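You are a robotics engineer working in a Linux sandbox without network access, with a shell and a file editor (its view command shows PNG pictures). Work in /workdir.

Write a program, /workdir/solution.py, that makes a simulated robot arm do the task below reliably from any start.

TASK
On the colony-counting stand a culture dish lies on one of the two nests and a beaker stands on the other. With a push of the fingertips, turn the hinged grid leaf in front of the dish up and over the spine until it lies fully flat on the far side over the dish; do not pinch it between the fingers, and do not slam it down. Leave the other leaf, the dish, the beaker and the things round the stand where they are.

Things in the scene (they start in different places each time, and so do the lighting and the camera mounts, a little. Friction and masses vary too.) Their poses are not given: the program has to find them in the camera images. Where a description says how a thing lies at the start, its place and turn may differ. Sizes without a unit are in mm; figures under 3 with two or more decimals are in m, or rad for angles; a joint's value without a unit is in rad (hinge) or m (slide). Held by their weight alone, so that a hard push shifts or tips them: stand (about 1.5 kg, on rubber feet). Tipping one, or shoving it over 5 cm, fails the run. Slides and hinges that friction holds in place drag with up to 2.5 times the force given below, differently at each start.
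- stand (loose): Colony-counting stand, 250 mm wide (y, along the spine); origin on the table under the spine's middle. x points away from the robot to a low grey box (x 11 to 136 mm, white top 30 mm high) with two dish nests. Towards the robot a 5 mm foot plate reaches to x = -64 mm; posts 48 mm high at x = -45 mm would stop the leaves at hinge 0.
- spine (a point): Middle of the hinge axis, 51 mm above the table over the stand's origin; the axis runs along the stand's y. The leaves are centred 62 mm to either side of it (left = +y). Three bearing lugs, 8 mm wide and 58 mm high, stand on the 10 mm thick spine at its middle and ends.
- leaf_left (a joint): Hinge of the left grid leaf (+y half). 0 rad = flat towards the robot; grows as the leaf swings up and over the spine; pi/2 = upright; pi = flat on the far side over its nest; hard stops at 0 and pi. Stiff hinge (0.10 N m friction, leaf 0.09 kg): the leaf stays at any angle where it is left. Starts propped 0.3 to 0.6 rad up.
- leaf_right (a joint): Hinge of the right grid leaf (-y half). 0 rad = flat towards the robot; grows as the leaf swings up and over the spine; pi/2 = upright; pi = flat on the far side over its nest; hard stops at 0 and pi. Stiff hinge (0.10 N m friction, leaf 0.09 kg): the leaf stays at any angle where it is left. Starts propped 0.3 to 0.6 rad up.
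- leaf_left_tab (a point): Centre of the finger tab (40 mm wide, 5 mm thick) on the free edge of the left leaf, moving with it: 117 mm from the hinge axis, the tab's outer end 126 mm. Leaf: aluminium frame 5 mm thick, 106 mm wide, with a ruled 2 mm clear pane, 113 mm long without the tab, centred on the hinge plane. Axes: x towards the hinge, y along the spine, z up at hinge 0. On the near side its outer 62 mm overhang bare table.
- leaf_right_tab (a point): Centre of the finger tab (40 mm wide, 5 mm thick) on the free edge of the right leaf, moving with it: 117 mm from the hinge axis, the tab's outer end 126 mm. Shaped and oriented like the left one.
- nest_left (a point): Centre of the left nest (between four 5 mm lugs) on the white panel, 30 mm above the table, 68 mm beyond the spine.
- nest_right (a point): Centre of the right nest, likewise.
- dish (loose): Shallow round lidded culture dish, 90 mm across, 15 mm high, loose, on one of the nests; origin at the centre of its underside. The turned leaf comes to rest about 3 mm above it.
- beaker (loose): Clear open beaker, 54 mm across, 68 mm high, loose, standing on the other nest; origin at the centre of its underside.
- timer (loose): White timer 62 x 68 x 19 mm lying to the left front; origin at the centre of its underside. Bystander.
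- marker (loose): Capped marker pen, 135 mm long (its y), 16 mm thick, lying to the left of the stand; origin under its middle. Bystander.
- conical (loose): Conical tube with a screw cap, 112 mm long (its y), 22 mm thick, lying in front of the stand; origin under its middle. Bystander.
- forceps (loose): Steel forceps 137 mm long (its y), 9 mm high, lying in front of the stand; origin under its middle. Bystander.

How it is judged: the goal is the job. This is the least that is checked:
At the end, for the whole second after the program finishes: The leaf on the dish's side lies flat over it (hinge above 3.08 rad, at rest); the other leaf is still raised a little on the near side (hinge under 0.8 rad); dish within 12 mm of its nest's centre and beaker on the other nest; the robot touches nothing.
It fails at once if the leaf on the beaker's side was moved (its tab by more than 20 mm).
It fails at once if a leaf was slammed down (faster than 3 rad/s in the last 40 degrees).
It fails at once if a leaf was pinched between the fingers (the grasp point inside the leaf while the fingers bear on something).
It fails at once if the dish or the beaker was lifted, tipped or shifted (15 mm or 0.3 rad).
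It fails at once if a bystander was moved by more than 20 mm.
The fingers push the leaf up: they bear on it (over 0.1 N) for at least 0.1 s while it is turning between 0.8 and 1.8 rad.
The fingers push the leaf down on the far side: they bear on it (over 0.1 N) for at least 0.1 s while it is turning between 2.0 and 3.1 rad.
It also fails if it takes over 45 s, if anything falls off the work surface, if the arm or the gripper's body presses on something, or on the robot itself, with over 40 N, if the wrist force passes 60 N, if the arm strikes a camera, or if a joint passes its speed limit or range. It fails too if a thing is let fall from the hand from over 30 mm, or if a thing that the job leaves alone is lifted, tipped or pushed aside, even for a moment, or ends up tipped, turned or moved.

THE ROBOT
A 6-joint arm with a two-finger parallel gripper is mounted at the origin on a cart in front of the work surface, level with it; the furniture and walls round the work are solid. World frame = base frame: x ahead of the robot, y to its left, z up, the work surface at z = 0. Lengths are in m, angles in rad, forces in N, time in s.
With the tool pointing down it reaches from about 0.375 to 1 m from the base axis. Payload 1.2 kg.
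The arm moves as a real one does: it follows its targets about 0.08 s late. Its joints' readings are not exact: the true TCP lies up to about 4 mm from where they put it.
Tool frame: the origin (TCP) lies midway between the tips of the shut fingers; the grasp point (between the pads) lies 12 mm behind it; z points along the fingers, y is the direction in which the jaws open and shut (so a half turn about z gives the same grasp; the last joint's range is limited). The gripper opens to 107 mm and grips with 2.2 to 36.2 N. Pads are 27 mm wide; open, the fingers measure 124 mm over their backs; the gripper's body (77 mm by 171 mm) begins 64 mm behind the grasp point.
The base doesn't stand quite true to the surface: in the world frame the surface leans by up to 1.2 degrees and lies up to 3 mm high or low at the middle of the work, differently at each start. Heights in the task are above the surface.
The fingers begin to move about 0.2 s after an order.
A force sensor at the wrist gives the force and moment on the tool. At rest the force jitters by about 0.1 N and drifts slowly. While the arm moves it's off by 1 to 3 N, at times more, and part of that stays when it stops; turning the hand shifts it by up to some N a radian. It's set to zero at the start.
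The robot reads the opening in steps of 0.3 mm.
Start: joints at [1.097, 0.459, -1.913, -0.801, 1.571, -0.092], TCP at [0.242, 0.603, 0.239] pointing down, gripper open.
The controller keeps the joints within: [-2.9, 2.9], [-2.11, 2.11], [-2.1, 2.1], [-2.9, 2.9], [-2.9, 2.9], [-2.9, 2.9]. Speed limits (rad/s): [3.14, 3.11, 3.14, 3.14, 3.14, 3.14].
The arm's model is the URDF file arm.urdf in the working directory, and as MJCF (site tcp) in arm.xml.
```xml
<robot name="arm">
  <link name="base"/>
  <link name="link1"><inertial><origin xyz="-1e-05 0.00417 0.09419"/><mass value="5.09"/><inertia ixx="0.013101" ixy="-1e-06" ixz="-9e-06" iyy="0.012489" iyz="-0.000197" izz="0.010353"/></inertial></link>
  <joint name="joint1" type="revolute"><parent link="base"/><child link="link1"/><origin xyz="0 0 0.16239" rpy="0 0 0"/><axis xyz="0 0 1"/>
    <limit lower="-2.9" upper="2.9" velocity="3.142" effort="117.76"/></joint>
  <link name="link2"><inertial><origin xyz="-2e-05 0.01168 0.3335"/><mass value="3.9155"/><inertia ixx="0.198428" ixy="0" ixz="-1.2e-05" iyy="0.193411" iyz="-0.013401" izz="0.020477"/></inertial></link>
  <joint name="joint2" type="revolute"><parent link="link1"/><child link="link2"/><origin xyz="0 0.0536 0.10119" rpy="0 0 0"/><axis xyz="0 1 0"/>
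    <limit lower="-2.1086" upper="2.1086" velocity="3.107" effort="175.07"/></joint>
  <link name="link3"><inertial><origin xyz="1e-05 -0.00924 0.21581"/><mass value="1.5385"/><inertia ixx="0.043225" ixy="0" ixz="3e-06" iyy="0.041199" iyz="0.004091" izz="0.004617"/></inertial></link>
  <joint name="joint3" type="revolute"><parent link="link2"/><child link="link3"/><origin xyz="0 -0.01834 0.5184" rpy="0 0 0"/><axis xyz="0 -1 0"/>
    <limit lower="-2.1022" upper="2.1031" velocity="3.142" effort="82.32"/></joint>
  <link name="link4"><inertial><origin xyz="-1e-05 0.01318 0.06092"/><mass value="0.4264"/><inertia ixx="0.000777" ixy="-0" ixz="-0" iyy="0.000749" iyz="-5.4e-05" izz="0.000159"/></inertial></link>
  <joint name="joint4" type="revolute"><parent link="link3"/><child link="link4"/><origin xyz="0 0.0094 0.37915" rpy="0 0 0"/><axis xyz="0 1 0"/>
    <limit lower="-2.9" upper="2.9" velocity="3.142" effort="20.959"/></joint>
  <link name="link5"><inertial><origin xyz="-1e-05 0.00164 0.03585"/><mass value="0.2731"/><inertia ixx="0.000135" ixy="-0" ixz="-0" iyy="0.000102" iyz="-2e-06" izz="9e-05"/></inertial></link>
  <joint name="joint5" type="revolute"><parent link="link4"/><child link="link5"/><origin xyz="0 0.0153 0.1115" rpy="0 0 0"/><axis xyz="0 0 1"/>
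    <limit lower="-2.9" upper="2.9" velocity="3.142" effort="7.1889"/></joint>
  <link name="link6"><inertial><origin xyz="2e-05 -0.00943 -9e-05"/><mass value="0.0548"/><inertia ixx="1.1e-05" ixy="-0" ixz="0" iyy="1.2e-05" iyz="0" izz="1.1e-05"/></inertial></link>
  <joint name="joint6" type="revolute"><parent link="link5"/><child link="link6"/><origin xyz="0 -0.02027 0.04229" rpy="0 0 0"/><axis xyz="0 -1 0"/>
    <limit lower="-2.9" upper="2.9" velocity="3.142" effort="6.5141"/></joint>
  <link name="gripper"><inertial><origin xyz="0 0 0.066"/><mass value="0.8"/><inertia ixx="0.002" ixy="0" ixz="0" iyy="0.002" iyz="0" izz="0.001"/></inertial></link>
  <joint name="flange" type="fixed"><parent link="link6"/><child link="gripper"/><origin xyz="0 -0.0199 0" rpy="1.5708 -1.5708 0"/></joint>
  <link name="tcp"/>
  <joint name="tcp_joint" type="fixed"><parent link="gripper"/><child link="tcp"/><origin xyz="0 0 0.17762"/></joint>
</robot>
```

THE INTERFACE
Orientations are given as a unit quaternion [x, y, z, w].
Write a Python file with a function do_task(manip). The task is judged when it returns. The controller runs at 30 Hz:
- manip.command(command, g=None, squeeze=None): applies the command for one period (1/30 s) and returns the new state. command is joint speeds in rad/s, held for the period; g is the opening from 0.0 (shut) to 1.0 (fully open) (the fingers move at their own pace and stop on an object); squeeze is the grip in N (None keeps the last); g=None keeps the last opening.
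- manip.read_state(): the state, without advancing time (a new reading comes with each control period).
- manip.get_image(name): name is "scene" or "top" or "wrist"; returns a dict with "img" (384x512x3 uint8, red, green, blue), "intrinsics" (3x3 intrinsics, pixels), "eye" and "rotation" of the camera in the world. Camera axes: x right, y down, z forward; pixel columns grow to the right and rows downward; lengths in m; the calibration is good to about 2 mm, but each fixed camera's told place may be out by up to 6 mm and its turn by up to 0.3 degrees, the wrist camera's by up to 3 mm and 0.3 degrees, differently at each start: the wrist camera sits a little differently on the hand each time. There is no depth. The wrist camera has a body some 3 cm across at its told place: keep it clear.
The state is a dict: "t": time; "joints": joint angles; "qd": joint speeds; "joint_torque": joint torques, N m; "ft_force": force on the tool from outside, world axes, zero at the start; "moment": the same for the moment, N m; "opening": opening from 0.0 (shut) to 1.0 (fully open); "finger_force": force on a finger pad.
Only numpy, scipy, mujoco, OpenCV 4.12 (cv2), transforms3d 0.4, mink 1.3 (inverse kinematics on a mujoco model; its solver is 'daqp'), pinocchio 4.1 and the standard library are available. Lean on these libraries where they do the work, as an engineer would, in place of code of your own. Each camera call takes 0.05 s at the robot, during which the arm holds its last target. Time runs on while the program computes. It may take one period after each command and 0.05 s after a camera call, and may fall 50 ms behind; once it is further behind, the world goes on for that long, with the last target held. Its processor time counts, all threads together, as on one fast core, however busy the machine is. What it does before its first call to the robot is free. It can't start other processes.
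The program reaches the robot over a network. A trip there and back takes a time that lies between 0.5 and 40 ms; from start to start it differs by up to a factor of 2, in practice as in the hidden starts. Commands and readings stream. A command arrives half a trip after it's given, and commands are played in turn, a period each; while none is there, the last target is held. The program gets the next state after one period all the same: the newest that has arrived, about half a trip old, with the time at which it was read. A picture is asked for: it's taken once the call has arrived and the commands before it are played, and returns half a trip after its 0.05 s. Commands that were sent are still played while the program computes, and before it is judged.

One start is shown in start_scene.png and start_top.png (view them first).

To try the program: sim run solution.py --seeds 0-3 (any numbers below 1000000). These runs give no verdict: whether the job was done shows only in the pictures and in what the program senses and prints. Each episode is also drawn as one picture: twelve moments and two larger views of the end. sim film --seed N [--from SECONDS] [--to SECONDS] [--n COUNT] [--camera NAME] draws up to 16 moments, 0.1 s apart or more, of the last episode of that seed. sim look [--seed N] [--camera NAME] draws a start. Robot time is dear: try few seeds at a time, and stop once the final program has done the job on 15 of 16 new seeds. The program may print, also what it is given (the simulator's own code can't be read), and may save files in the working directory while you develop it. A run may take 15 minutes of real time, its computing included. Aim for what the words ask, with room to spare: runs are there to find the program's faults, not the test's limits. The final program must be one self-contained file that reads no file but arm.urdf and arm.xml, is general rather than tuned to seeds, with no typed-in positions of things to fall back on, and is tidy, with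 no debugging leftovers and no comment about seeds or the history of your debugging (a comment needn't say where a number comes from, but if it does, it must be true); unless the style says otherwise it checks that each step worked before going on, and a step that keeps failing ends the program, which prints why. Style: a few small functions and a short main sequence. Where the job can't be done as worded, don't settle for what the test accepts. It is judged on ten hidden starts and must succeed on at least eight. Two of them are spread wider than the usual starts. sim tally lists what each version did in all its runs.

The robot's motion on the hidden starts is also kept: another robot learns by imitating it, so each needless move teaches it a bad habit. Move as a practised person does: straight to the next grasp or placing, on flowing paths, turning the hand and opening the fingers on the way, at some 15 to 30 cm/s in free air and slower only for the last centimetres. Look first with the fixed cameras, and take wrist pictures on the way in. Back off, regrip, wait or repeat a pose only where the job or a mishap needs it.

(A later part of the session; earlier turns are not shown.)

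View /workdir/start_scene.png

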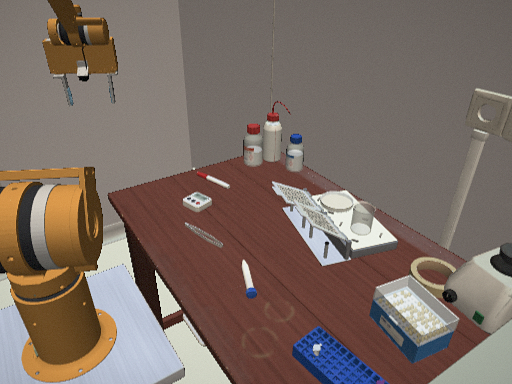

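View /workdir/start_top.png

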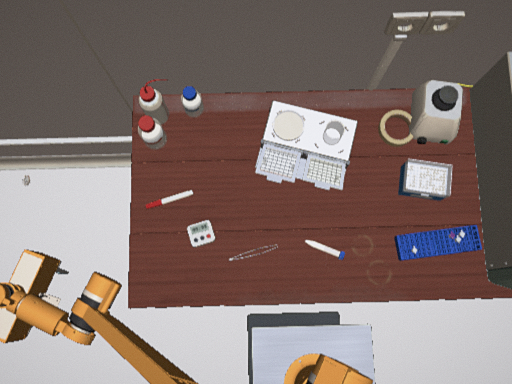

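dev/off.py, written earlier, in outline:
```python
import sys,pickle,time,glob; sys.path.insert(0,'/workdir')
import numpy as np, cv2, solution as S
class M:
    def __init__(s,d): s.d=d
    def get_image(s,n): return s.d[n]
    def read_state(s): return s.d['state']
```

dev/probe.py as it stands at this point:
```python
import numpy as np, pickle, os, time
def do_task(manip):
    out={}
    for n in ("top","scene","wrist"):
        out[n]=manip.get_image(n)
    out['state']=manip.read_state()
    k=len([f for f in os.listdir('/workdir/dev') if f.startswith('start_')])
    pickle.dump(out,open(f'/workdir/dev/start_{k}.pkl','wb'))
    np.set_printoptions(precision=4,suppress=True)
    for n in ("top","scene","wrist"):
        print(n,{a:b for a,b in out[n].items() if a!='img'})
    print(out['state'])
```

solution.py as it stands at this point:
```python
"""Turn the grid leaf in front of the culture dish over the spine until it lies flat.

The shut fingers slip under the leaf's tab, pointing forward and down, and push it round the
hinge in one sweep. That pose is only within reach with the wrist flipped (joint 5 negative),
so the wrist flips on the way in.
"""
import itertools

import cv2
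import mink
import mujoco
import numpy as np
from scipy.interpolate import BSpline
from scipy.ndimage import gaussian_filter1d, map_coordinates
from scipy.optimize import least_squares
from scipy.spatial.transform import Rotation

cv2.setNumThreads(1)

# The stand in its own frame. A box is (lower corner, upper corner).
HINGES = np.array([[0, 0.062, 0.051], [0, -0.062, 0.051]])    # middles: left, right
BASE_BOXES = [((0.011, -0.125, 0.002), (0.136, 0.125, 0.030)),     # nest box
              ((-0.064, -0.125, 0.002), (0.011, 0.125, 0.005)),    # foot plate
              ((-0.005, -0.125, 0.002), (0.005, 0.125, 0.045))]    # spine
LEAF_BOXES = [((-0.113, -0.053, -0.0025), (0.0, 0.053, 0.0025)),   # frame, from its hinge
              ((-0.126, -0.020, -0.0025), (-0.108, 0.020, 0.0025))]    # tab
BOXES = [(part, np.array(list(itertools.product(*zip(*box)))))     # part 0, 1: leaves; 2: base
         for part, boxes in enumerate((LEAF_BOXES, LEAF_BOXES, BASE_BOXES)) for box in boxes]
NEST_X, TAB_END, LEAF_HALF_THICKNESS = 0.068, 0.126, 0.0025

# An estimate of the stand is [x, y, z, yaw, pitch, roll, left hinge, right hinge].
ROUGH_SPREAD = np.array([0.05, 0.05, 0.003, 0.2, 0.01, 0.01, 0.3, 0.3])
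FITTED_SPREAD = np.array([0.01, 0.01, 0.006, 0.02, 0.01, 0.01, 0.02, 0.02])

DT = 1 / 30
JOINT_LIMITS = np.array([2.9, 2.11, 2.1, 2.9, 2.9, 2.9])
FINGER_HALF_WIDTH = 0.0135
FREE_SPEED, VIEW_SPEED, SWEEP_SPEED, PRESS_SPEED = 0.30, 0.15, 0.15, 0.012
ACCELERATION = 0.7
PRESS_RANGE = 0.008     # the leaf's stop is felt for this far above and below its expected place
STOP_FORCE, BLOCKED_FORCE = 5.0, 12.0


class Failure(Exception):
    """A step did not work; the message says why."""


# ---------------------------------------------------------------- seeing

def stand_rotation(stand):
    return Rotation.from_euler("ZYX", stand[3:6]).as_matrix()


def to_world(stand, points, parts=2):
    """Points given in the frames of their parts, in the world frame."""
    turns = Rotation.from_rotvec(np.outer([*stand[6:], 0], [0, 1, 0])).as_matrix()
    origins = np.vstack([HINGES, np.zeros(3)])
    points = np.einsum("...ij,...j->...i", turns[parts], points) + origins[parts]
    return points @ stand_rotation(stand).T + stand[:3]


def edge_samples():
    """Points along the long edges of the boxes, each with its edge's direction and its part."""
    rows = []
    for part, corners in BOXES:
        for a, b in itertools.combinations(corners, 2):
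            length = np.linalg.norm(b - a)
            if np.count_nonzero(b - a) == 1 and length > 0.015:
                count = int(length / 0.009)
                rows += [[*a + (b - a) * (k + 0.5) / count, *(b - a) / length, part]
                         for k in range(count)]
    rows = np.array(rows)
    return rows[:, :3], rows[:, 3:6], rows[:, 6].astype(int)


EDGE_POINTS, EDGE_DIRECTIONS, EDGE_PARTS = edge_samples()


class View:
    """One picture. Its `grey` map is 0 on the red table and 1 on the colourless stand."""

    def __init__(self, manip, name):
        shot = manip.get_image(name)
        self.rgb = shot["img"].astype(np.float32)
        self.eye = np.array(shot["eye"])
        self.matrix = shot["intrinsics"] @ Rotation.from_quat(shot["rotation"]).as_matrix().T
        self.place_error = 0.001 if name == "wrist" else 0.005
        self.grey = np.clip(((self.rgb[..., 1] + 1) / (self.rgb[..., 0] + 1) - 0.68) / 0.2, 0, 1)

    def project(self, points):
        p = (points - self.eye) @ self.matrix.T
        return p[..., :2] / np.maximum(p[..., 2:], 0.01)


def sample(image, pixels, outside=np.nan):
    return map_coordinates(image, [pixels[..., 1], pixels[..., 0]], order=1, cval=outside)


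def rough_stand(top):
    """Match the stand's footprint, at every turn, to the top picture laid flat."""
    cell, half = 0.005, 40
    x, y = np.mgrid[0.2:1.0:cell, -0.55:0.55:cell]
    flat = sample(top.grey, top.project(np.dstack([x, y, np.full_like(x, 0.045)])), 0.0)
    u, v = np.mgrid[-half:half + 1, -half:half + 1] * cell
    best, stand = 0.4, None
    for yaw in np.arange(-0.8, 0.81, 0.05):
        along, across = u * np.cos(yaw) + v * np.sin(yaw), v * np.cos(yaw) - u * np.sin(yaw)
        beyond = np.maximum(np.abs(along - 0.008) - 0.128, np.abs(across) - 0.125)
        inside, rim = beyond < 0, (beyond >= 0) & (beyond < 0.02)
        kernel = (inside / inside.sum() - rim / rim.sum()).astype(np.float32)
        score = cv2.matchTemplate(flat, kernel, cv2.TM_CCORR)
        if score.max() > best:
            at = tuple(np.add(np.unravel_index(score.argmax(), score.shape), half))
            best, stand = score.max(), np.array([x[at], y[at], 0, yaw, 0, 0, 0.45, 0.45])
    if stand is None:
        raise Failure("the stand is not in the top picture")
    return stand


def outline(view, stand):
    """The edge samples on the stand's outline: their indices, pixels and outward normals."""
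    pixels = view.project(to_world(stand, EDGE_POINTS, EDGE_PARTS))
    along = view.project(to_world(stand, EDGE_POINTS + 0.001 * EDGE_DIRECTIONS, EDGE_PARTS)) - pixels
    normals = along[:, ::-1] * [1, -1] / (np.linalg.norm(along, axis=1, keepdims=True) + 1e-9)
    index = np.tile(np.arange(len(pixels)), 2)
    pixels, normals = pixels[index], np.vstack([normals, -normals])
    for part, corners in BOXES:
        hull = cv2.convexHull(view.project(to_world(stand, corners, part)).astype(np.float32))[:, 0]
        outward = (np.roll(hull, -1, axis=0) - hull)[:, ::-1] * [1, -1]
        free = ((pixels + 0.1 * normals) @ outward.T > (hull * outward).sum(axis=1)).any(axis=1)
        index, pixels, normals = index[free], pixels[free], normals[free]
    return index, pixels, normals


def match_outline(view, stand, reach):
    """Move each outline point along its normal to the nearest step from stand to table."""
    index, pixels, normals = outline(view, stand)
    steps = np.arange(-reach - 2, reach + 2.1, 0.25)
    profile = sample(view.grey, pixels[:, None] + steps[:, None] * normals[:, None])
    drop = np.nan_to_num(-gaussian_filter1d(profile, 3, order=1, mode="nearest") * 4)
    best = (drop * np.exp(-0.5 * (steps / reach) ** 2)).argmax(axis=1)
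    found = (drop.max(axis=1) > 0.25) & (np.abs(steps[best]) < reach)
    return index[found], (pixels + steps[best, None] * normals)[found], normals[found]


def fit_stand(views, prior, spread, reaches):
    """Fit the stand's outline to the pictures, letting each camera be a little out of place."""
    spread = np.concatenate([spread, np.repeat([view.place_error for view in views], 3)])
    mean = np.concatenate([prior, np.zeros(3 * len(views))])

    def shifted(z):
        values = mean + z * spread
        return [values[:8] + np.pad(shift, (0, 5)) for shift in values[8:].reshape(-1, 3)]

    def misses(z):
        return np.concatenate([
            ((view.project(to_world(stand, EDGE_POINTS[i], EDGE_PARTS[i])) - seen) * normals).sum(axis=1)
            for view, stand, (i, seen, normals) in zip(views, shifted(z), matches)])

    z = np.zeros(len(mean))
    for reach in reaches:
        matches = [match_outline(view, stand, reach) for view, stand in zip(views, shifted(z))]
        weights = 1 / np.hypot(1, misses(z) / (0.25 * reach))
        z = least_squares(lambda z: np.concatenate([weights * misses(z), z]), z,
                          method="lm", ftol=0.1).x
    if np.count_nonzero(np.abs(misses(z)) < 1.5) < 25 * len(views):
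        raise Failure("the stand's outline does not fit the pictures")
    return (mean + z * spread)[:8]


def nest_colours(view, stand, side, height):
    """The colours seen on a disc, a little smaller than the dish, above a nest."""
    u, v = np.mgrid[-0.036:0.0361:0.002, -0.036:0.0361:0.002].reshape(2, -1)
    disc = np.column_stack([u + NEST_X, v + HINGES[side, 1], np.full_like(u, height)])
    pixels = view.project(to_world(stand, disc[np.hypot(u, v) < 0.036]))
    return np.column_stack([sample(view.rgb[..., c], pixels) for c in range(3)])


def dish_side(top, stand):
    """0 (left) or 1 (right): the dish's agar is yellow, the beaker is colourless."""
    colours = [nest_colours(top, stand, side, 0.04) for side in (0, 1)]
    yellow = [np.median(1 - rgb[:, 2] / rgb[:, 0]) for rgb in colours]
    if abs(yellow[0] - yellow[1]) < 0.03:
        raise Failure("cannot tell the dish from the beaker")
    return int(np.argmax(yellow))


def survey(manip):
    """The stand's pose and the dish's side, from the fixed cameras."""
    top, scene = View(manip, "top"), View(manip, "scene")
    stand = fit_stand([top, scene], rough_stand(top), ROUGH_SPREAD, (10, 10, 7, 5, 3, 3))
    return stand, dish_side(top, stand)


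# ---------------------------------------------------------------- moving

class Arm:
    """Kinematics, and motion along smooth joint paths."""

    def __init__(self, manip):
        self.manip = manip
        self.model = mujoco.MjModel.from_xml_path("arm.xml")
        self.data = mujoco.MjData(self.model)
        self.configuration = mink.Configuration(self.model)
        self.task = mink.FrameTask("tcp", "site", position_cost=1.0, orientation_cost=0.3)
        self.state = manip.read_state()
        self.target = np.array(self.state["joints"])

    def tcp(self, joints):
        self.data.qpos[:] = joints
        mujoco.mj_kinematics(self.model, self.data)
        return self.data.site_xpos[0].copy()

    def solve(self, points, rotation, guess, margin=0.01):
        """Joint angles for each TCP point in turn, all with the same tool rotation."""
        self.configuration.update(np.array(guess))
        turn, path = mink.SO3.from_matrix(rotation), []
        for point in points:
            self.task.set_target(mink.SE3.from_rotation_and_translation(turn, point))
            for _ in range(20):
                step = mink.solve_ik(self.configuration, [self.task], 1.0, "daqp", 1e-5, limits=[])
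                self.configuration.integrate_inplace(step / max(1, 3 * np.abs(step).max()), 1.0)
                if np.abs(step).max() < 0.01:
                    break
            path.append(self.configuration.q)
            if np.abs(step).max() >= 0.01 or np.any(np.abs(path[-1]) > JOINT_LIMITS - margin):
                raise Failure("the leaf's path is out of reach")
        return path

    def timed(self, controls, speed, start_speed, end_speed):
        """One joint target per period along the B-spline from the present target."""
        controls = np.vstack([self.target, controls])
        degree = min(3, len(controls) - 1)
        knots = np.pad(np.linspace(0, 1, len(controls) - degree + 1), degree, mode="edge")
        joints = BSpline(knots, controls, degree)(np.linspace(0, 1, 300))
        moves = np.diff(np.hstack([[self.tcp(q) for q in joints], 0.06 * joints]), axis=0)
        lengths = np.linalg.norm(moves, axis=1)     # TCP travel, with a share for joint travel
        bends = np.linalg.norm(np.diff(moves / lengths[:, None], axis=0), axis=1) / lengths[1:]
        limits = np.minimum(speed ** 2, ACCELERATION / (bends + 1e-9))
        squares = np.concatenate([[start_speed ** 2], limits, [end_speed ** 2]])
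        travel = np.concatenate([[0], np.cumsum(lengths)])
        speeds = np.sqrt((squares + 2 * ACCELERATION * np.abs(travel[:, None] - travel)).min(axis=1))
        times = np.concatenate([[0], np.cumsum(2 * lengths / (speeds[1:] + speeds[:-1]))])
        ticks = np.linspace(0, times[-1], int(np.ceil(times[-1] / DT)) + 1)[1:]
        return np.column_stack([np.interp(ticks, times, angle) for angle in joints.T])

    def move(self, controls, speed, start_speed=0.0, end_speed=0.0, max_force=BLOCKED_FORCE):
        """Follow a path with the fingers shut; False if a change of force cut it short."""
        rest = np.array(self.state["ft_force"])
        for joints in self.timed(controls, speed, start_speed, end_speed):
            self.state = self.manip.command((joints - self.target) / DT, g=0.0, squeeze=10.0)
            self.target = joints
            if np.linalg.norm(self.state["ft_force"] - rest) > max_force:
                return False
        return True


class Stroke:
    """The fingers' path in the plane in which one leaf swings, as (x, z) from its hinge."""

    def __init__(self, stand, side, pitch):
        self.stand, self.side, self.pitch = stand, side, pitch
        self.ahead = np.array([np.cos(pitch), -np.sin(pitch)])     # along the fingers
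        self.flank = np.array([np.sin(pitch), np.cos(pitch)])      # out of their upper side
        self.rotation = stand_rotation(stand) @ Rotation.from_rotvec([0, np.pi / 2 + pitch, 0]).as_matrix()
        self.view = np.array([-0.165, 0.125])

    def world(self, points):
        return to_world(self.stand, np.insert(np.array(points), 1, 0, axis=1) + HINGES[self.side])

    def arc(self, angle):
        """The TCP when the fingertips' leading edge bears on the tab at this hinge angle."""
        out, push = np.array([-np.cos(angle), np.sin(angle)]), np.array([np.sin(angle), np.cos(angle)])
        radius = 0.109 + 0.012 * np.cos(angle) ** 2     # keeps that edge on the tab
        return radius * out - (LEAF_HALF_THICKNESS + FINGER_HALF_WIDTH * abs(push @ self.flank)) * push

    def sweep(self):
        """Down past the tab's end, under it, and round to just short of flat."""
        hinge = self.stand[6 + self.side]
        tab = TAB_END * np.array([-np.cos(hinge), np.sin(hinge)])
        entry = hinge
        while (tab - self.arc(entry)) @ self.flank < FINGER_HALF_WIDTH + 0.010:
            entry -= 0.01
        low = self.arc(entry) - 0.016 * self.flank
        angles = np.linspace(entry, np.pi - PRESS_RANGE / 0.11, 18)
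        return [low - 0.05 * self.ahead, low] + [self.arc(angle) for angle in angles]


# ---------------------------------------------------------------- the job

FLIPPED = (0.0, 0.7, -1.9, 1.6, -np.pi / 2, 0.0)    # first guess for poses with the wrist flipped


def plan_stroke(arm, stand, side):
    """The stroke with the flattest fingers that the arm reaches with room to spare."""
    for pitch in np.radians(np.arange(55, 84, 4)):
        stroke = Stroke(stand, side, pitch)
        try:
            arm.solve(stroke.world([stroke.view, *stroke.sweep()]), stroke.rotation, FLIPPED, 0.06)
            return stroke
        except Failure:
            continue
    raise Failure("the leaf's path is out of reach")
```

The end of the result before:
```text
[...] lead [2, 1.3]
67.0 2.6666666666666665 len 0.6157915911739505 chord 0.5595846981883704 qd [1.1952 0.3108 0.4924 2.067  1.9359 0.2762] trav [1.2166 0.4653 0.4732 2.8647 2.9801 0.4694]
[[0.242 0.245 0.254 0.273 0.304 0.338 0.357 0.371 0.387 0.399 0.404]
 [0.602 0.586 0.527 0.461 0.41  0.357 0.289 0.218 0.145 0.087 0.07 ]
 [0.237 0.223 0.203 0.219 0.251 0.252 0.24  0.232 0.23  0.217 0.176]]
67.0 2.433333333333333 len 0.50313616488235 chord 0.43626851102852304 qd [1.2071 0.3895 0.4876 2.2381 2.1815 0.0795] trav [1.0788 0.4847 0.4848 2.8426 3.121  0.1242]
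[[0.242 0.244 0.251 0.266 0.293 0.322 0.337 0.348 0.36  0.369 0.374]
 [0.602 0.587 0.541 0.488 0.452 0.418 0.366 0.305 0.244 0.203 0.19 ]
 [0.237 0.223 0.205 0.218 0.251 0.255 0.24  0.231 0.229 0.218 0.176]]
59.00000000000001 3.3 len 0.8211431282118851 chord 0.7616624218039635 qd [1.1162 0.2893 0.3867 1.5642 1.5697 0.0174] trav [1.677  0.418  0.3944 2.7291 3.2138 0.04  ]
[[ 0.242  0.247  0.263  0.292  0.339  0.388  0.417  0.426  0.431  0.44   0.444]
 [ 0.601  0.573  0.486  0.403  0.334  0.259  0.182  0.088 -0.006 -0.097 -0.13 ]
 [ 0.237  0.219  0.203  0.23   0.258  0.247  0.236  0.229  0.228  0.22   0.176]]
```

```bash
cd /workdir; python3 - <<'E'
s=open('solution.py').read()
s=s.replace("""        limits = np.minimum(speed ** 2, ACCELERATION / (bends + 1e-9))
""","""        by_joints = JOINT_SPEED * lengths / np.abs(np.diff(joints, axis=0)).max(axis=1)
        limits = np.minimum(np.minimum(speed, by_joints[1:]) ** 2, ACCELERATION / (bends + 1e-9))
""").replace("ACCELERATION = 0.7\n","ACCELERATION, JOINT_SPEED = 0.7, 1.9\n")
s=s.replace("STOP_FORCE, BLOCKED_FORCE = 5.0, 12.0","STOP_FORCE, BLOCKED_FORCE, BUMP_FORCE = 5.0, 12.0, 25.0")
s+='''

def approach(arm, stroke):
    """Go straight to the viewing point in front of the leaf, flipping the wrist on the way."""
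    points = stroke.world([stroke.view + [-0.005, 0.06], stroke.view])
    above, view = arm.solve(points, stroke.rotation, FLIPPED)
    start, controls, bound = arm.tcp(arm.target), [], JOINT_LIMITS[:3] - 0.05
    for s in (0.2, 0.4, 0.6, 0.8):
        # Joint 4 leads, which keeps the straight line within reach.
        q = arm.target + (above - arm.target) * [s, s, s, 1 - (1 - s) ** 1.5, s, s]
        goal = start + s * (points[0] - start)
        q[:3] = least_squares(lambda x: arm.tcp([*x, *q[3:]]) - goal, np.clip(q[:3], -bound, bound),
                              bounds=(-bound, bound), ftol=1e-3, gtol=1e-5).x
        controls.append(q)
    if not arm.move(controls + [above, view], FREE_SPEED, end_speed=VIEW_SPEED, max_force=BUMP_FORCE):
        raise Failure("the hand bumped into something on the way in")


def follow(arm, stroke, points, speed, **options):
    return arm.move(arm.solve(stroke.world(points), stroke.rotation, arm.target), speed, **options)


def do_task(manip):
    arm = Arm(manip)
    stand, side = survey(manip)
    stroke = plan_stroke(arm, stand, side)
    print(stand, side, np.degrees(stroke.pitch))
    approach(arm, stroke)
    stand = fit_stand([View(manip, "wrist")], stand, FITTED_SPREAD, (16, 8, 4, 3))
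    print(stand)
    stroke = Stroke(stand, side, stroke.pitch)
    ok = follow(arm, stroke, stroke.sweep(), SWEEP_SPEED, start_speed=VIEW_SPEED, end_speed=PRESS_SPEED)
    View(manip, "wrist")
    flat = stroke.arc(np.pi)
    if ok:
        ok = follow(arm, stroke, [flat - [0, PRESS_RANGE]], PRESS_SPEED, start_speed=PRESS_SPEED, max_force=STOP_FORCE)
        print("pressed through", ok, arm.tcp(arm.target) - stroke.world([flat])[0])
        follow(arm, stroke, [flat + [0, 0.03], flat + [-0.03, 0.08]], FREE_SPEED)
    for _ in range(5):
        manip.command(np.zeros(6))
    for n in ("wrist", "scene"):
        View(manip, n)
'''
open('solution.py','w').write(s)
E
cat > dev/wrap.py <<'E'


import pickle, os, time
_do = do_task
class Rec:
    def __init__(s, m): s.m=m; s.log=[]; s.shots=[]
    def read_state(s): return s.m.read_state()
    def command(s, c, **k):
        st=s.m.command(c, **k); s.log.append((np.array(c), st)); return st
    def get_image(s, n):
        im=s.m.get_image(n); s.shots.append((n, len(s.log), im)); return im
def do_task(manip):
    np.set_printoptions(precision=4, suppress=True, linewidth=160)
    r=Rec(manip); s0=manip.read_state()
    try: _do(r)
    finally:
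        for _ in range(8): r.command(np.zeros(6))
        r.get_image('wrist'); r.get_image('scene')
        k=len([f for f in os.listdir('/workdir/dev') if f.startswith('rec_')])
        pickle.dump(dict(log=r.log, shots=r.shots, s0=s0), open(f'/workdir/dev/rec_{k}.pkl','wb')); print('rec',k)
E
cat solution.py dev/wrap.py > dev/run.py; sim run dev/run.py --seeds 0; ls pics
```

```text
seed 0: ran (9.69 s, 0.09 s of it while the program computed)
  peaks (forces smoothed over 0.04 s; joint_speed as a share of its limit): {'wrist_N': 7.51, 'joint_speed': 0.57}
  printed:
    [ 0.5857  0.083   0.0012 -0.2939  0.0038  0.0125  0.3315  0.5344] 1 63.0
    [ 0.586   0.0862  0.0051 -0.2837  0.0021  0.0029  0.3201  0.5316]
    pressed through False [-0.0003  0.0001 -0.003 ]
    rec 0
seed 0 drawn, picture: /workdir/pics/film_3_0.png
1 run
film_3_0.png
look_1.png
look_10.png
look_11.png
look_12.png
look_2.png
look_3.png
look_4.png
look_5.png
look_6.png
look_7.png
look_8.png
look_9.png
```

View /workdir/pics/film_3_0.png

```bash
cd /workdir; cat > dev/an.py <<'E'
import sys; sys.path.insert(0,'/workdir'); sys.path.insert(0,'/workdir/dev')
from off import *
r=pickle.load(open(f'dev/rec_{sys.argv[1]}.pkl','rb'))
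m=M({n:im for n,k,im in r['shots'][:3]}|{'state':r['s0']})
a=S.Arm(m); st,side=S.survey(m); v=S.View(m,'wrist'); t=time.time(); st2=S.fit_stand([v],st,S.FITTED_SPREAD,(16,8,4,3)); print(time.time()-t,st2)
R=S.stand_rotation(st2); loc=lambda p:(R.T@(p-st2[:3])-S.HINGES[side])*1000
q=a.target.copy()
print([(n,k) for n,k,_ in r['shots']])
for i,(c,s) in enumerate(r['log']):
    q=q+c/30
    if i%4==0 or i>len(r['log'])-55 or abs(i-r['shots'][2][1])<4: print(i,round(s['t'],3),loc(a.tcp(q)).round(1),loc(a.tcp(s['joints'])).round(1),(R.T@s['ft_force']).round(1),round(s['opening'],2))
ws=[cv2.resize(im['img'][...,::-1],None,fx=1,fy=1) for n,k,im in r['shots'][3:] if n=='wrist']
cv2.imwrite('dev/a.png',np.hstack([draw(v,st2,k=2),np.vstack([ws[0],ws[-1]])]))
E
OMP_NUM_THREADS=1 python3 dev/an.py 0
```

View /workdir/dev/a.png

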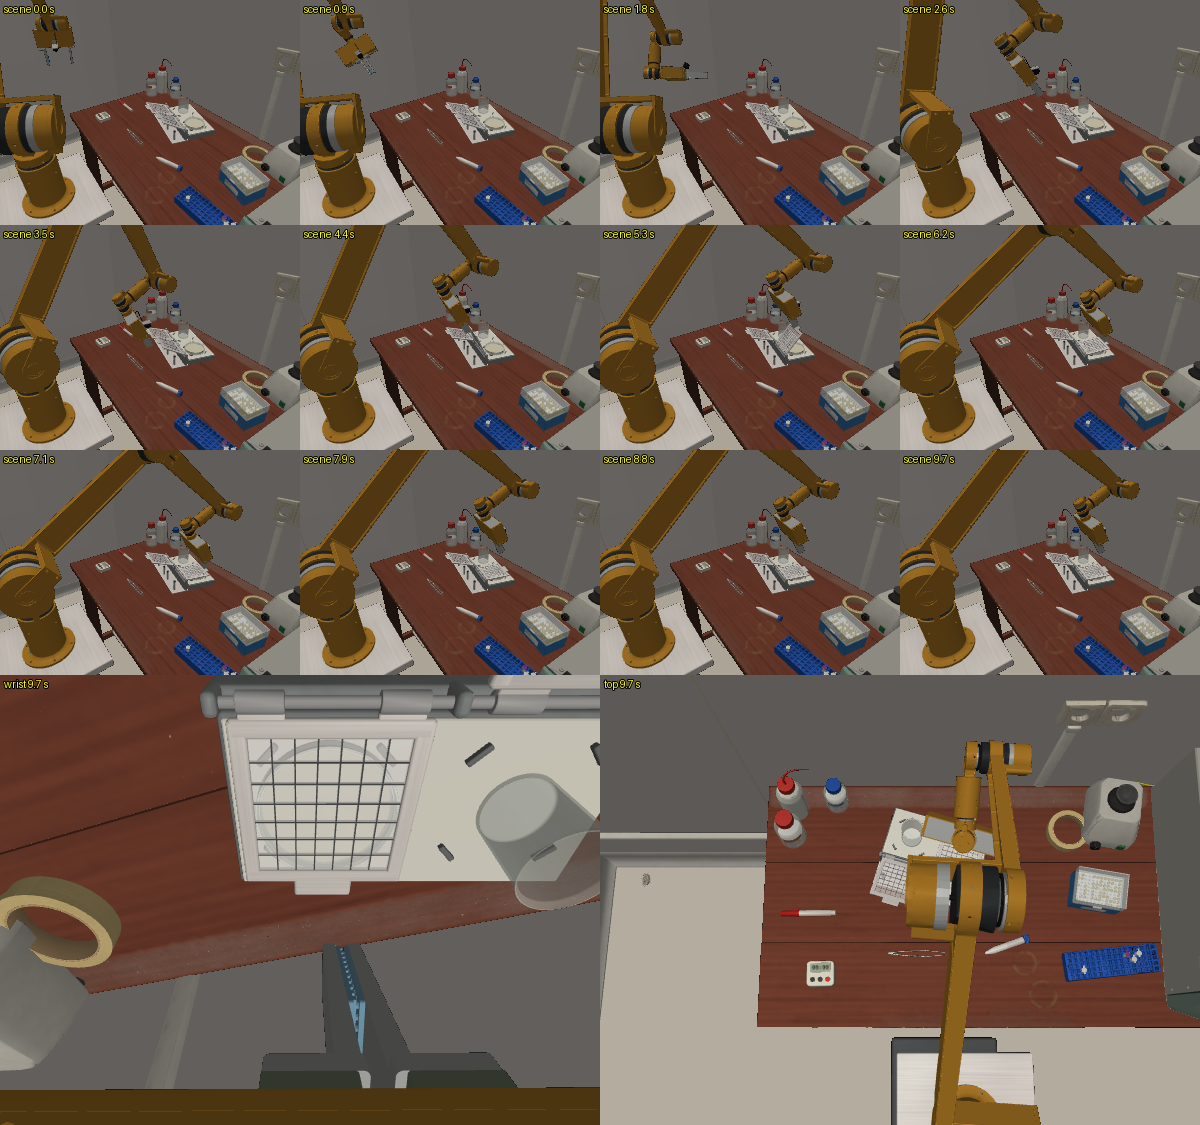

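```text
0.03565645217895508 [ 0.586   0.0862  0.0051 -0.2837  0.0021  0.0029  0.3201  0.5316]
[('top', 0), ('scene', 0), ('wrist', 78), ('wrist', 172), ('wrist', 227), ('scene', 227), ('wrist', 235), ('scene', 235)]
0 0.233 [-474.7  461.5  178.8] [-475.3  462.5  179.6] [-0.  -0.  -0.1] 1.0
4 0.367 [-471.4  455.9  174.5] [-473.2  459.5  177.9] [-0.7  0.6  0.4] 1.0
8 0.5 [-462.8  440.6  165.4] [-467.4  450.   171.8] [-0.2  0.3  0.4] 0.89
12 0.633 [-448.6  414.2  156.3] [-456.3  430.   162.1] [-1.   1.1 -1.6] 0.64
16 0.767 [-431.2  382.   153.6] [-440.6  400.1  155.1] [-1.9 -1.5 -0.2] 0.38
20 0.9 [-412.8  350.5  158. ] [-423.   368.   155.4] [-0.5 -2.  -3.1] 0.12
24 1.033 [-393.   321.2  167.5] [-404.   337.4  162.4] [ 0.3 -0.6 -2.2] 0.01
28 1.167 [-371.6  294.6  179. ] [-383.6  309.5  173.3] [ 0.9 -2.5 -4.7] 0.01
32 1.3 [-347.9  270.1  188.8] [-361.4  284.6  184.5] [-1.2 -4.1 -4.5] 0.01
36 1.433 [-322.6  247.3  194.7] [-337.3  261.1  192.1] [ 1.3 -5.8 -5.1] 0.01
40 1.567 [-298.   222.8  194.5] [-312.3  238.1  194.2] [-0.4 -6.2 -4.2] 0.01
44 1.7 [-275.6  195.1  190.2] [-288.5  212.1  191.4] [ 0.2 -6.9 -3.9] 0.01
48 1.833 [-254.8  165.7  185.1] [-266.8  183.6  187. ] [-0.3 -7.2 -3.3] 0.01
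52 1.967 [-235.   135.2  180.2] [-246.2  153.8  182.4] [ 0.7 -8.2 -3.1] 0.01
56 2.1 [-216.6  103.8  175.7] [-226.8  123.   177.9] [-1.3 -7.  -1.4] 0.01
60 2.233 [-199.8   71.6  172.2] [-209.2   90.8  173.7] [-2.1 -6.4 -2. ] 0.01
64 2.367 [-185.2   39.1  169.1] [-193.1   58.3  170.8] [-3.2 -6.4 -2.7] 0.01
68 2.5 [-174.8   15.   162.1] [-179.3   27.5  167.3] [-3.1 -6.9 -2. ] 0.01
72 2.633 [-168.4    2.3  148.6] [-169.9    7.8  158.6] [-2.7 -6.2 -1.6] 0.01
75 2.733 [-165.4   -2.3  132. ] [-165.7    0.3  146.7] [-2.7 -4.9 -2.6] 0.01
76 2.767 [-164.9   -2.9  126. ] [-164.7   -1.3  141.4] [-2.5 -4.1 -2.3] 0.01
77 2.8 [-164.7   -3.1  120.7] [-163.8   -2.5  135.5] [-2.2 -5.5 -2.7] 0.01
78 2.9 [-163.5   -2.8  116. ] [-164.2   -3.8  120.7] [-3.1 -5.7 -2.9] 0.01
79 2.933 [-162.4   -2.4  111.3] [-164.2   -3.7  119. ] [-3.9 -5.3 -1.3] 0.01
80 2.967 [-161.2   -2.1  106.5] [-163.1   -3.   116.8] [-3.5 -5.1 -0.4] 0.01
81 3.0 [-160.    -1.8  101.8] [-161.7   -2.2  113.6] [-3.6 -6.7 -0.8] 0.01
84 3.1 [-156.3   -1.    87.6] [-158.1   -0.6   99.9] [-3.1 -4.3 -1.4] 0.01
88 3.233 [-150.9   -0.2   68.8] [-153.5    0.7   80.2] [-2.9 -5.8 -2.4] 0.01
92 3.367 [-144.3    0.3   50.4] [-148.2    1.    61.2] [-3.5 -6.3 -1.9] 0.01
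96 3.5 [-134.8    0.3   33.3] [-140.6    1.1   43. ] [-3.2 -4.9 -2.6] 0.01
100 3.633 [-124.8    0.1   25.5] [-130.1    0.6   28. ] [-3.9 -5.8 -3.8] 0.01
104 3.767 [-116.2    0.1   31.9] [-121.     0.1   25.7] [-3.3 -5.6 -2.3] 0.01
108 3.9 [-107.3    0.1   48.9] [-112.3    0.    38.4] [-3.7 -6.  -4.8] 0.01
112 4.033 [-96.3   0.1  64.9] [-102.5    0.3   56.8] [-4.9 -5.4 -3. ] 0.01
116 4.167 [-82.7   0.1  78.8] [-90.1   0.4  72.4] [-4.1 -6.7 -3.7] 0.01
120 4.3 [-67.    0.1  90.2] [-75.6   0.3  85.2] [-4.  -5.7 -3.4] 0.01
124 4.433 [-49.7   0.1  99.1] [-59.1   0.4  96.3] [-5.2 -5.5 -4. ] 0.01
128 4.567 [-31.3   0.1 105.3] [-41.4   0.3 104.2] [-4.3 -5.1 -4.2] 0.01
132 4.7 [-12.3   0.1 108.8] [-22.8   0.3 109.2] [-5.  -6.3 -3.1] 0.01
136 4.833 [  7.1   0.1 109.5] [ -3.6   0.3 111.6] [-4.9 -5.6 -3.4] 0.01
140 4.967 [ 26.4   0.1 107.4] [ 15.9   0.3 111.1] [-4.7 -5.3 -2.2] 0.01
144 5.1 [ 45.2   0.1 102.3] [ 35.    0.3 107.8] [-5.9 -5.5 -3.3] 0.01
148 5.233 [63.   0.1 94.3] [ 53.7   0.3 101.5] [-3.9 -6.1 -1.4] 0.01
152 5.367 [79.2  0.1 83.4] [71.   0.3 92.4] [-4.6 -5.4 -1.2] 0.01
156 5.5 [93.4  0.  69.9] [86.4  0.3 80.3] [-5.1 -6.2 -1.3] 0.01
160 5.633 [105.2   0.   54.2] [99.3  0.2 65.3] [-5.5 -5.  -1.2] 0.01
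164 5.767 [114.    0.   36.6] [109.7   0.2  47.5] [-3.9 -5.6 -0.8] 0.01
168 5.9 [118.9   0.   21.1] [117.    0.1  28.9] [-3.9 -6.2 -0.5] 0.01
172 6.092 [120.1   0.   16.1] [119.9  -0.   15.7] [-4.2 -5.2 -1.5] 0.01
176 6.225 [120.2   0.   14.6] [120.7   0.1  15.9] [-3.8 -5.6 -1.8] 0.01
180 6.358 [120.3   0.   13. ] [121.1   0.2  15.7] [-4.4 -5.6 -1.1] 0.01
181 6.392 [120.3   0.   12.6] [121.2   0.2  15.4] [-4.3 -5.7 -0.9] 0.01
182 6.425 [120.3   0.   12.2] [121.2   0.2  15. ] [-4.6 -5.7 -1.3] 0.01
183 6.458 [120.4   0.   11.8] [121.3   0.2  14.5] [-4.3 -5.7 -1.2] 0.01
184 6.492 [120.4   0.   11.4] [121.3   0.2  14. ] [-4.4 -5.6 -1.3] 0.01
185 6.525 [120.4   0.   11.1] [121.3   0.2  13.4] [-4.3 -6.  -1.1] 0.01
186 6.558 [120.4   0.   10.7] [121.3   0.2  12.9] [-4.2 -6.2 -1.1] 0.01
187 6.592 [120.5   0.   10.3] [121.4   0.2  12.3] [-4.  -5.5 -1.2] 0.01
188 6.625 [120.5   0.    9.9] [121.4   0.2  11.8] [-4.  -5.5 -0.8] 0.01
189 6.658 [120.5   0.    9.5] [121.4   0.2  11.3] [-3.3 -5.1 -0.8] 0.01
190 6.692 [120.5   0.    9.1] [121.4   0.2  10.9] [-3.1 -5.1 -0.7] 0.01
191 6.725 [120.6   0.    8.7] [121.4   0.2  10.4] [-3.  -5.2 -0.7] 0.01
192 6.758 [120.6   0.    8.3] [121.4   0.2  10. ] [-3.2 -5.3 -0.7] 0.01
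193 6.792 [120.6   0.    7.9] [121.4   0.2   9.5] [-3.1 -5.2 -1. ] 0.01
194 6.825 [120.6   0.    7.5] [121.4   0.2   9.1] [-2.8 -5.1 -0.8] 0.01
195 6.858 [120.7   0.    7.2] [121.5   0.2   8.7] [-3.1 -5.2 -0.7] 0.01
196 6.892 [120.7   0.    6.8] [121.4   0.2   8.3] [-2.8 -5.2 -0.4] 0.01
197 6.925 [120.7   0.    6.4] [121.4   0.2   7.9] [-3.2 -4.9 -0.7] 0.01
198 6.958 [120.7   0.    6. ] [121.4   0.2   7.6] [-3.  -5.   1.8] 0.01
199 6.992 [120.7   0.    5.6] [121.5   0.2   7.4] [-2.6 -4.7  4.7] 0.01
200 7.025 [120.8   0.    6. ] [121.5   0.2   7.3] [-3.  -4.9  5.8] 0.01
201 7.058 [120.8   0.    7.1] [121.5   0.2   7.3] [-3.1 -4.9  5.9] 0.01
202 7.092 [120.8   0.    8.9] [121.5   0.2   7.3] [-3.5 -4.9  5.5] 0.01
203 7.125 [120.7   0.   11.5] [121.4   0.2   7.5] [-2.6 -5.   1.7] 0.01
204 7.158 [120.5   0.1  14.8] [121.1   0.1   8.1] [-3.5 -4.7 -2. ] 0.01
205 7.192 [120.    0.1  18.9] [120.5  -0.    9.5] [-3.3 -5.2 -2. ] 0.01
206 7.225 [119.3   0.1  23.6] [119.8  -0.2  11.9] [-3.4 -5.1 -2.8] 0.01
207 7.258 [118.2   0.1  29.1] [119.3  -0.3  15.3] [-3.7 -5.  -3.3] 0.01
208 7.292 [116.6   0.2  35.2] [118.8  -0.4  20. ] [-3.7 -5.5 -3.2] 0.01
209 7.325 [114.6   0.2  41.9] [118.2  -0.4  25.6] [-2.3 -4.7 -2.5] 0.01
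210 7.358 [111.9   0.2  49.2] [117.   -0.5  31.9] [-2.4 -5.4 -2. ] 0.01
211 7.392 [108.9   0.2  56.4] [115.2  -0.5  39. ] [-3.5 -5.1 -0.7] 0.01
212 7.425 [105.9   0.2  62.7] [112.9  -0.5  46.4] [-4.1 -5.  -1.8] 0.01
213 7.458 [103.1   0.2  68.3] [110.3  -0.4  54.1] [-3.9 -4.3 -1.6] 0.01
214 7.492 [100.4   0.2  73.2] [107.5  -0.3  61.4] [-3.7 -5.  -0.6] 0.01
215 7.525 [98.1  0.1 77.4] [104.8  -0.2  68.2] [-3.5 -4.8 -1.6] 0.01
216 7.558 [96.   0.1 80.9] [102.2  -0.2  74.2] [-3.2 -4.8 -1.7] 0.01
217 7.592 [94.2  0.1 83.7] [99.8 -0.1 79.1] [-3.5 -5.4 -1.6] 0.01
218 7.625 [92.8  0.  85.9] [97.6 -0.1 83. ] [-4.  -5.4 -2.2] 0.01
219 7.658 [91.8  0.  87.4] [95.7 -0.  86.1] [-3.9 -5.6 -1.5] 0.01
220 7.692 [91.2  0.  88.3] [94.2 -0.  88.2] [-4.  -5.1 -1.2] 0.01
221 7.725 [91.  -0.  88.6] [93.   0.  89.6] [-4.1 -5.3 -1.8] 0.01
222 7.758 [91.  -0.  88.6] [92.2  0.  90.3] [-3.8 -5.1 -1.5] 0.01
223 7.792 [91.  -0.  88.6] [91.8  0.1 90.4] [-3.5 -5.1 -1.8] 0.01
224 7.825 [91.  -0.  88.6] [91.6  0.1 90.2] [-3.4 -5.2 -2.1] 0.01
225 7.858 [91.  -0.  88.6] [91.5  0.  89.8] [-3.2 -5.3 -1.8] 0.01
226 7.892 [91.  -0.  88.6] [91.5  0.  89.5] [-3.1 -5.1 -1.8] 0.01
227 8.042 [91.  -0.  88.6] [91.3 -0.  88.5] [-3.5 -5.3 -2. ] 0.01
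228 8.075 [91.  -0.  88.6] [91.3 -0.  88.5] [-3.2 -5.1 -2. ] 0.01
229 8.108 [91.  -0.  88.6] [91.3 -0.  88.5] [-3.1 -5.3 -2. ] 0.01
230 8.142 [91.  -0.  88.6] [91.3 -0.  88.5] [-3.3 -5.3 -1.7] 0.01
231 8.175 [91.  -0.  88.6] [91.3 -0.  88.5] [-3.2 -5.2 -1.9] 0.01
232 8.208 [91.  -0.  88.6] [91.3 -0.  88.5] [-3.4 -5.3 -1.7] 0.01
233 8.242 [91.  -0.  88.6] [91.3 -0.  88.5] [-3.3 -5.3 -1.8] 0.01
234 8.275 [91.  -0.  88.6] [91.3  0.  88.5] [-3.2 -5.2 -2.1] 0.01
```

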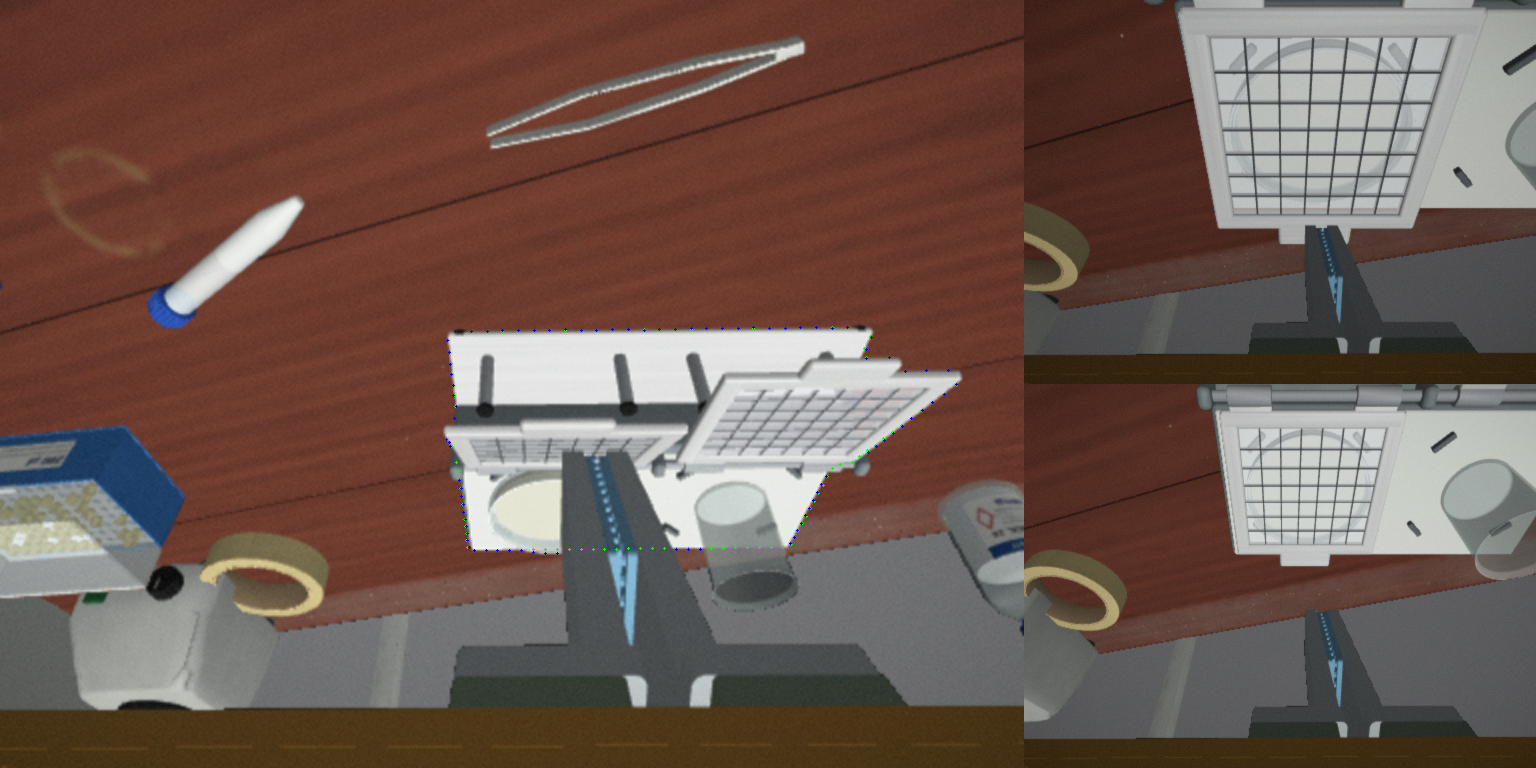

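```bash
cd /workdir; python3 - <<'E'
s=open('solution.py').read()
s=s[:s.index('class Stroke:')]+'''class Stroke:
    """The fingers' path in the plane in which one leaf swings, as (x, z) from its hinge."""

    def __init__(self, stand, side, pitch):
        self.stand, self.side, self.pitch = stand, side, pitch
        self.origin = HINGES[side] * [1, 1.1, 1]    # a little outwards, away from the other half
        self.ahead = np.array([np.cos(pitch), -np.sin(pitch)])     # along the fingers
        self.flank = np.array([np.sin(pitch), np.cos(pitch)])      # out of their upper edge
        tilt = Rotation.from_rotvec([0, np.pi / 2 + pitch, 0]).as_matrix()
        self.rotation = stand_rotation(stand) @ tilt

    def world(self, points):
        return to_world(self.stand, np.insert(np.array(points), 1, 0, axis=1) + self.origin)

    def local(self, point):
        return ((point - self.stand[:3]) @ stand_rotation(self.stand) - self.origin)[[0, 2]]

    def arc(self, angle):
        """The TCP when the fingers bear on the tab at this hinge angle."""
        out = np.array([-np.cos(angle), np.sin(angle)])
        push = np.array([np.sin(angle), np.cos(angle)])
        # While the leaf is flatter than the fingers, the tab's end rides on their upper edge;
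        # from then on their tips bear on its face.
        overlap = 0.017 - 0.012 * np.cos(max(angle, self.pitch)) ** 2
        if angle < self.pitch:
            overlap += 0.008 * (self.pitch - angle)
            return (TAB_END * out - LEAF_HALF_THICKNESS * push
                    + overlap * self.ahead - FINGER_HALF_WIDTH * self.flank)
        standoff = LEAF_HALF_THICKNESS + FINGER_HALF_WIDTH * abs(push @ self.flank)
        return (TAB_END - overlap) * out - standoff * push

    def sweep(self):
        """Down past the tab's end, up under it, and round to just short of flat."""
        hinge = self.stand[6 + self.side]
        push = np.array([np.sin(hinge), np.cos(hinge)])
        under = self.arc(hinge) - 0.010 * push / (push @ self.flank)
        low = under - 0.016 * self.flank
        angles = np.linspace(hinge, np.pi - PRESS_RANGE / 0.11, 17)
        return [low - 0.05 * self.ahead, low, under, *map(self.arc, angles)]


# ---------------------------------------------------------------- the job

def follow(arm, stroke, points, speed, **options):
    return arm.move(arm.solve(stroke.world(points), stroke.rotation, arm.target), speed, **options)


def plan_stroke(arm, stand, side):
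    """The stroke with the flattest fingers that the arm reaches with room to spare."""
    for pitch in np.radians(np.arange(55, 84, 2)):
        stroke = Stroke(stand, side, pitch)
        try:
            arm.solve(stroke.world([*VIEW_POINTS, *stroke.sweep()]), stroke.rotation, FLIPPED, 0.05)
            return stroke
        except Failure:
            continue
    raise Failure("the leaf's path is out of reach")


def approach(arm, stroke):
    """Go straight to the viewing point in front of the leaf, flipping the wrist on the way."""
    points = stroke.world(VIEW_POINTS)
    above, view = arm.solve(points, stroke.rotation, FLIPPED)
    start, bound, controls = arm.tcp(arm.target), JOINT_LIMITS[:3] - 0.05, []
    for s in (0.2, 0.4, 0.6, 0.8):
        # Joint 4 leads, which keeps the straight line within reach.
        q = arm.target + (above - arm.target) * [s, s, s, 1 - (1 - s) ** 1.5, s, s]
        goal = start + s * (points[0] - start)
        q[:3] = least_squares(lambda x: arm.tcp([*x, *q[3:]]) - goal, np.clip(q[:3], -bound, bound),
                              bounds=(-bound, bound), ftol=1e-3, gtol=1e-5).x
        controls.append(q)
    if not arm.move([*controls, above, view], FREE_SPEED, end_speed=SWEEP_SPEED, max_force=BUMP_FORCE):
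        raise Failure("the hand bumped into something on the way in")


def turn_leaf(arm, stroke):
    """Sweep the leaf over and ease it onto its stop. Returns what went wrong, if anything."""
    if not follow(arm, stroke, stroke.sweep(), SWEEP_SPEED, start_speed=SWEEP_SPEED, end_speed=PRESS_SPEED):
        return "the fingers were blocked while turning the leaf"
    if not leaf_covers_dish(View(arm.manip, "wrist"), stroke.stand, stroke.side):
        return "the leaf did not come over the dish"
    if follow(arm, stroke, [stroke.arc(np.pi) - [0, PRESS_RANGE]], PRESS_SPEED,
              start_speed=PRESS_SPEED, max_force=STOP_FORCE):
        return "the leaf's stop was not felt"
    return None


def withdraw(arm, stroke, to_view=False):
    """Draw the fingers back off the leaf and, for another try, return over it to the viewing point."""
    clear = stroke.local(arm.tcp(arm.target)) - 0.06 * stroke.ahead
    points = [clear]
    if to_view:
        points += [(clear[0], 0.2), ((clear[0] + VIEW_POINTS[0][0]) / 2, 0.2), *VIEW_POINTS]
    if not follow(arm, stroke, points, FREE_SPEED, end_speed=SWEEP_SPEED * to_view, max_force=np.inf):
        raise Failure("the hand bumped into something while backing off")


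def do_task(manip):
    arm = Arm(manip)
    try:
        stand, side = survey(manip)
        stroke = plan_stroke(arm, stand, side)
        approach(arm, stroke)
        for attempt in range(ATTEMPTS):
            stand = fit_stand([View(manip, "wrist")], stand, FITTED_SPREAD, (16, 8, 4, 3))
            if attempt:     # the leaf may be at any angle now: sweep its whole range
                stand[6 + side] = 0.25
            stroke = Stroke(stand, side, stroke.pitch)
            mishap = turn_leaf(arm, stroke)
            withdraw(arm, stroke, to_view=bool(mishap) and attempt + 1 < ATTEMPTS)
            if not mishap:
                print(f"The {('left', 'right')[side]} leaf lies flat over the dish.")
                return
            print(f"Try {attempt + 1}: {mishap}.")
        raise Failure(mishap)
    except Failure as failure:
        print(f"Stopped: {failure}.")
'''
s=s.replace('''    if not follow(arm, stroke, points, FREE_SPEED, end_speed=SWEEP_SPEED * to_view, max_force=np.inf):
''','''    if not follow(arm, stroke, points, FREE_SPEED, end_speed=SWEEP_SPEED * to_view, max_force=BUMP_FORCE):
''')
s=s.replace('''def survey(manip):''','''def leaf_covers_dish(wrist, stand, side):
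    """Whether the pane's dark ruling shows above the nest."""
    light = nest_colours(wrist, stand, side, 0.056).sum(axis=1)
    return np.mean(light < 0.8 * np.nanmedian(light)) > 0.03


def survey(manip):''')
s=s.replace("np.mgrid[-0.036:0.0361:0.002, -0.036:0.0361:0.002]","np.mgrid[-0.033:0.033:0.001, -0.033:0.033:0.001]").replace("np.hypot(u, v) < 0.036","np.hypot(u, v) < 0.033")
s=s.replace("FREE_SPEED, VIEW_SPEED, SWEEP_SPEED, PRESS_SPEED = 0.30, 0.15, 0.15, 0.012","""FLIPPED = (0.0, 0.7, -1.9, 1.6, -np.pi / 2, 0.0)    # first guess for poses with the wrist flipped
VIEW_POINTS = np.array([[-0.165, 0.185], [-0.160, 0.125]])    # (x, z) from the hinge, on the way down
FREE_SPEED, SWEEP_SPEED, PRESS_SPEED = 0.30, 0.15, 0.012""")
s=s.replace("= 5.0, 12.0, 25.0","= 7.0, 12.0, 25.0\nATTEMPTS = 3")
open('solution.py','w').write(s)
E
cat > dev/reach.py <<'E'
import sys; sys.path.insert(0,'/workdir'); sys.path.insert(0,'/workdir/dev')
from off import *
import itertools
r=pickle.load(open('dev/rec_0.pkl','rb'))
m=M({n:im for n,k,im in r['shots'][:3]}|{'state':r['s0']})
a=S.Arm(m); q0=a.target.copy()
def boxd(P,lo,hi): return np.linalg.norm(np.maximum(0,np.maximum(lo-P,P-hi)),axis=1).min()
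def fake(c,**k): 
    a.log.append(a.target+np.array(c)/30); return r['s0']
m.command=fake
for x in (.48,.5,.52,.54,.56,.6,.66,.7):
  res=[]
  for y,yaw,side,h in itertools.product((-.12,.05,.24),(-.5,0,.5),(0,1),(.28,.62)):
    st=np.array([x,y,0,yaw,0,0,.65,.65]); st[6+side]=h
    a.target=q0.copy(); a.log=[]
    try: sk=S.plan_stroke(a,st,side)
    except S.Failure: res.append([np.nan]*7); continue
    S.approach(a,sk); S.follow(a,sk,sk.sweep(),.15,start_speed=.15,end_speed=.012); S.follow(a,sk,[sk.arc(np.pi)],.012,start_speed=.012); S.withdraw(a,sk)
    sel=S.EDGE_PARTS==1-side; other=S.to_world(st,S.EDGE_POINTS[sel],1-side)
    t=np.linspace(0,6.28,40); bk=S.to_world(st,np.c_[.068+.029*np.cos(t),S.HINGES[1-side,1]+.029*np.sin(t),.098+0*t])
    d1=d2=zl=9
    for q in a.log[::2]:
        p=a.tcp(q); R=a.data.site_xmat[0].reshape(3,3)
        lo,hi=np.array([-.0385,-.0855,-.18]),np.array([.0385,.0855,-.076])
        d1=min(d1,boxd((other-p)@R,lo,hi)); d2=min(d2,boxd((bk-p)@R,lo,hi)); zl=min(zl,p[2])
    Q=np.array(a.log)
    res.append([np.degrees(sk.pitch),d1*1e3,d2*1e3,zl*1e3,np.abs(np.diff(Q,axis=0)).max()*30,(S.JOINT_LIMITS-np.abs(Q)).min(),np.abs(Q[:,3]).max()])
  res=np.array(res); print(x,'fail',np.isnan(res[:,0]).sum(),np.nanmin(res,0).round(2),np.nanmax(res,0).round(2))
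st,side=S.survey(m)
m.d['wrist']=r['shots'][3][2]; w=S.View(m,'wrist'); st=S.fit_stand([S.View(M({'wrist':r['shots'][2][2]}),'wrist')],st,S.FITTED_SPREAD,(16,8,4,3))
l=S.nest_colours(w,st,side,.056).sum(1); print(np.mean(l<.8*np.nanmedian(l)))
E
OMP_NUM_THREADS=1 python3 dev/reach.py
```

```text
0.48 fail 12 [55.   18.83 20.03 33.66  1.49  0.05  1.91] [83.   62.   32.17 61.52  1.9   0.19  2.41]
0.5 fail 7 [55.   16.46 20.03 32.38  1.45  0.05  1.94] [83.   61.98 32.42 61.52  1.91  0.19  2.45]
0.52 fail 1 [55.   16.51 20.03 32.08  1.42  0.05  1.96] [83.   61.98 32.42 61.52  1.91  0.19  2.48]
0.54 fail 0 [55.   19.05 20.03 33.65  1.39  0.05  1.93] [81.   61.98 31.05 61.52  1.9   0.19  2.42]
0.56 fail 0 [55.   26.23 20.03 37.66  1.38  0.05  1.92] [75.   61.98 27.53 61.52  1.9   0.19  2.38]
0.6 fail 0 [55.   37.73 20.03 41.78  1.33  0.05  1.88] [65.   62.09 22.85 61.52  1.9   0.19  2.41]
0.66 fail 0 [55.   47.44 20.03 45.09  1.28  0.06  2.  ] [55.   62.05 20.16 61.52  1.9   0.19  2.61]
0.7 fail 2 [55.   47.44 20.03 45.1   1.27  0.08  2.1 ] [55.   62.09 20.16 61.52  1.9   0.19  2.59]
0.24698972099853156
```

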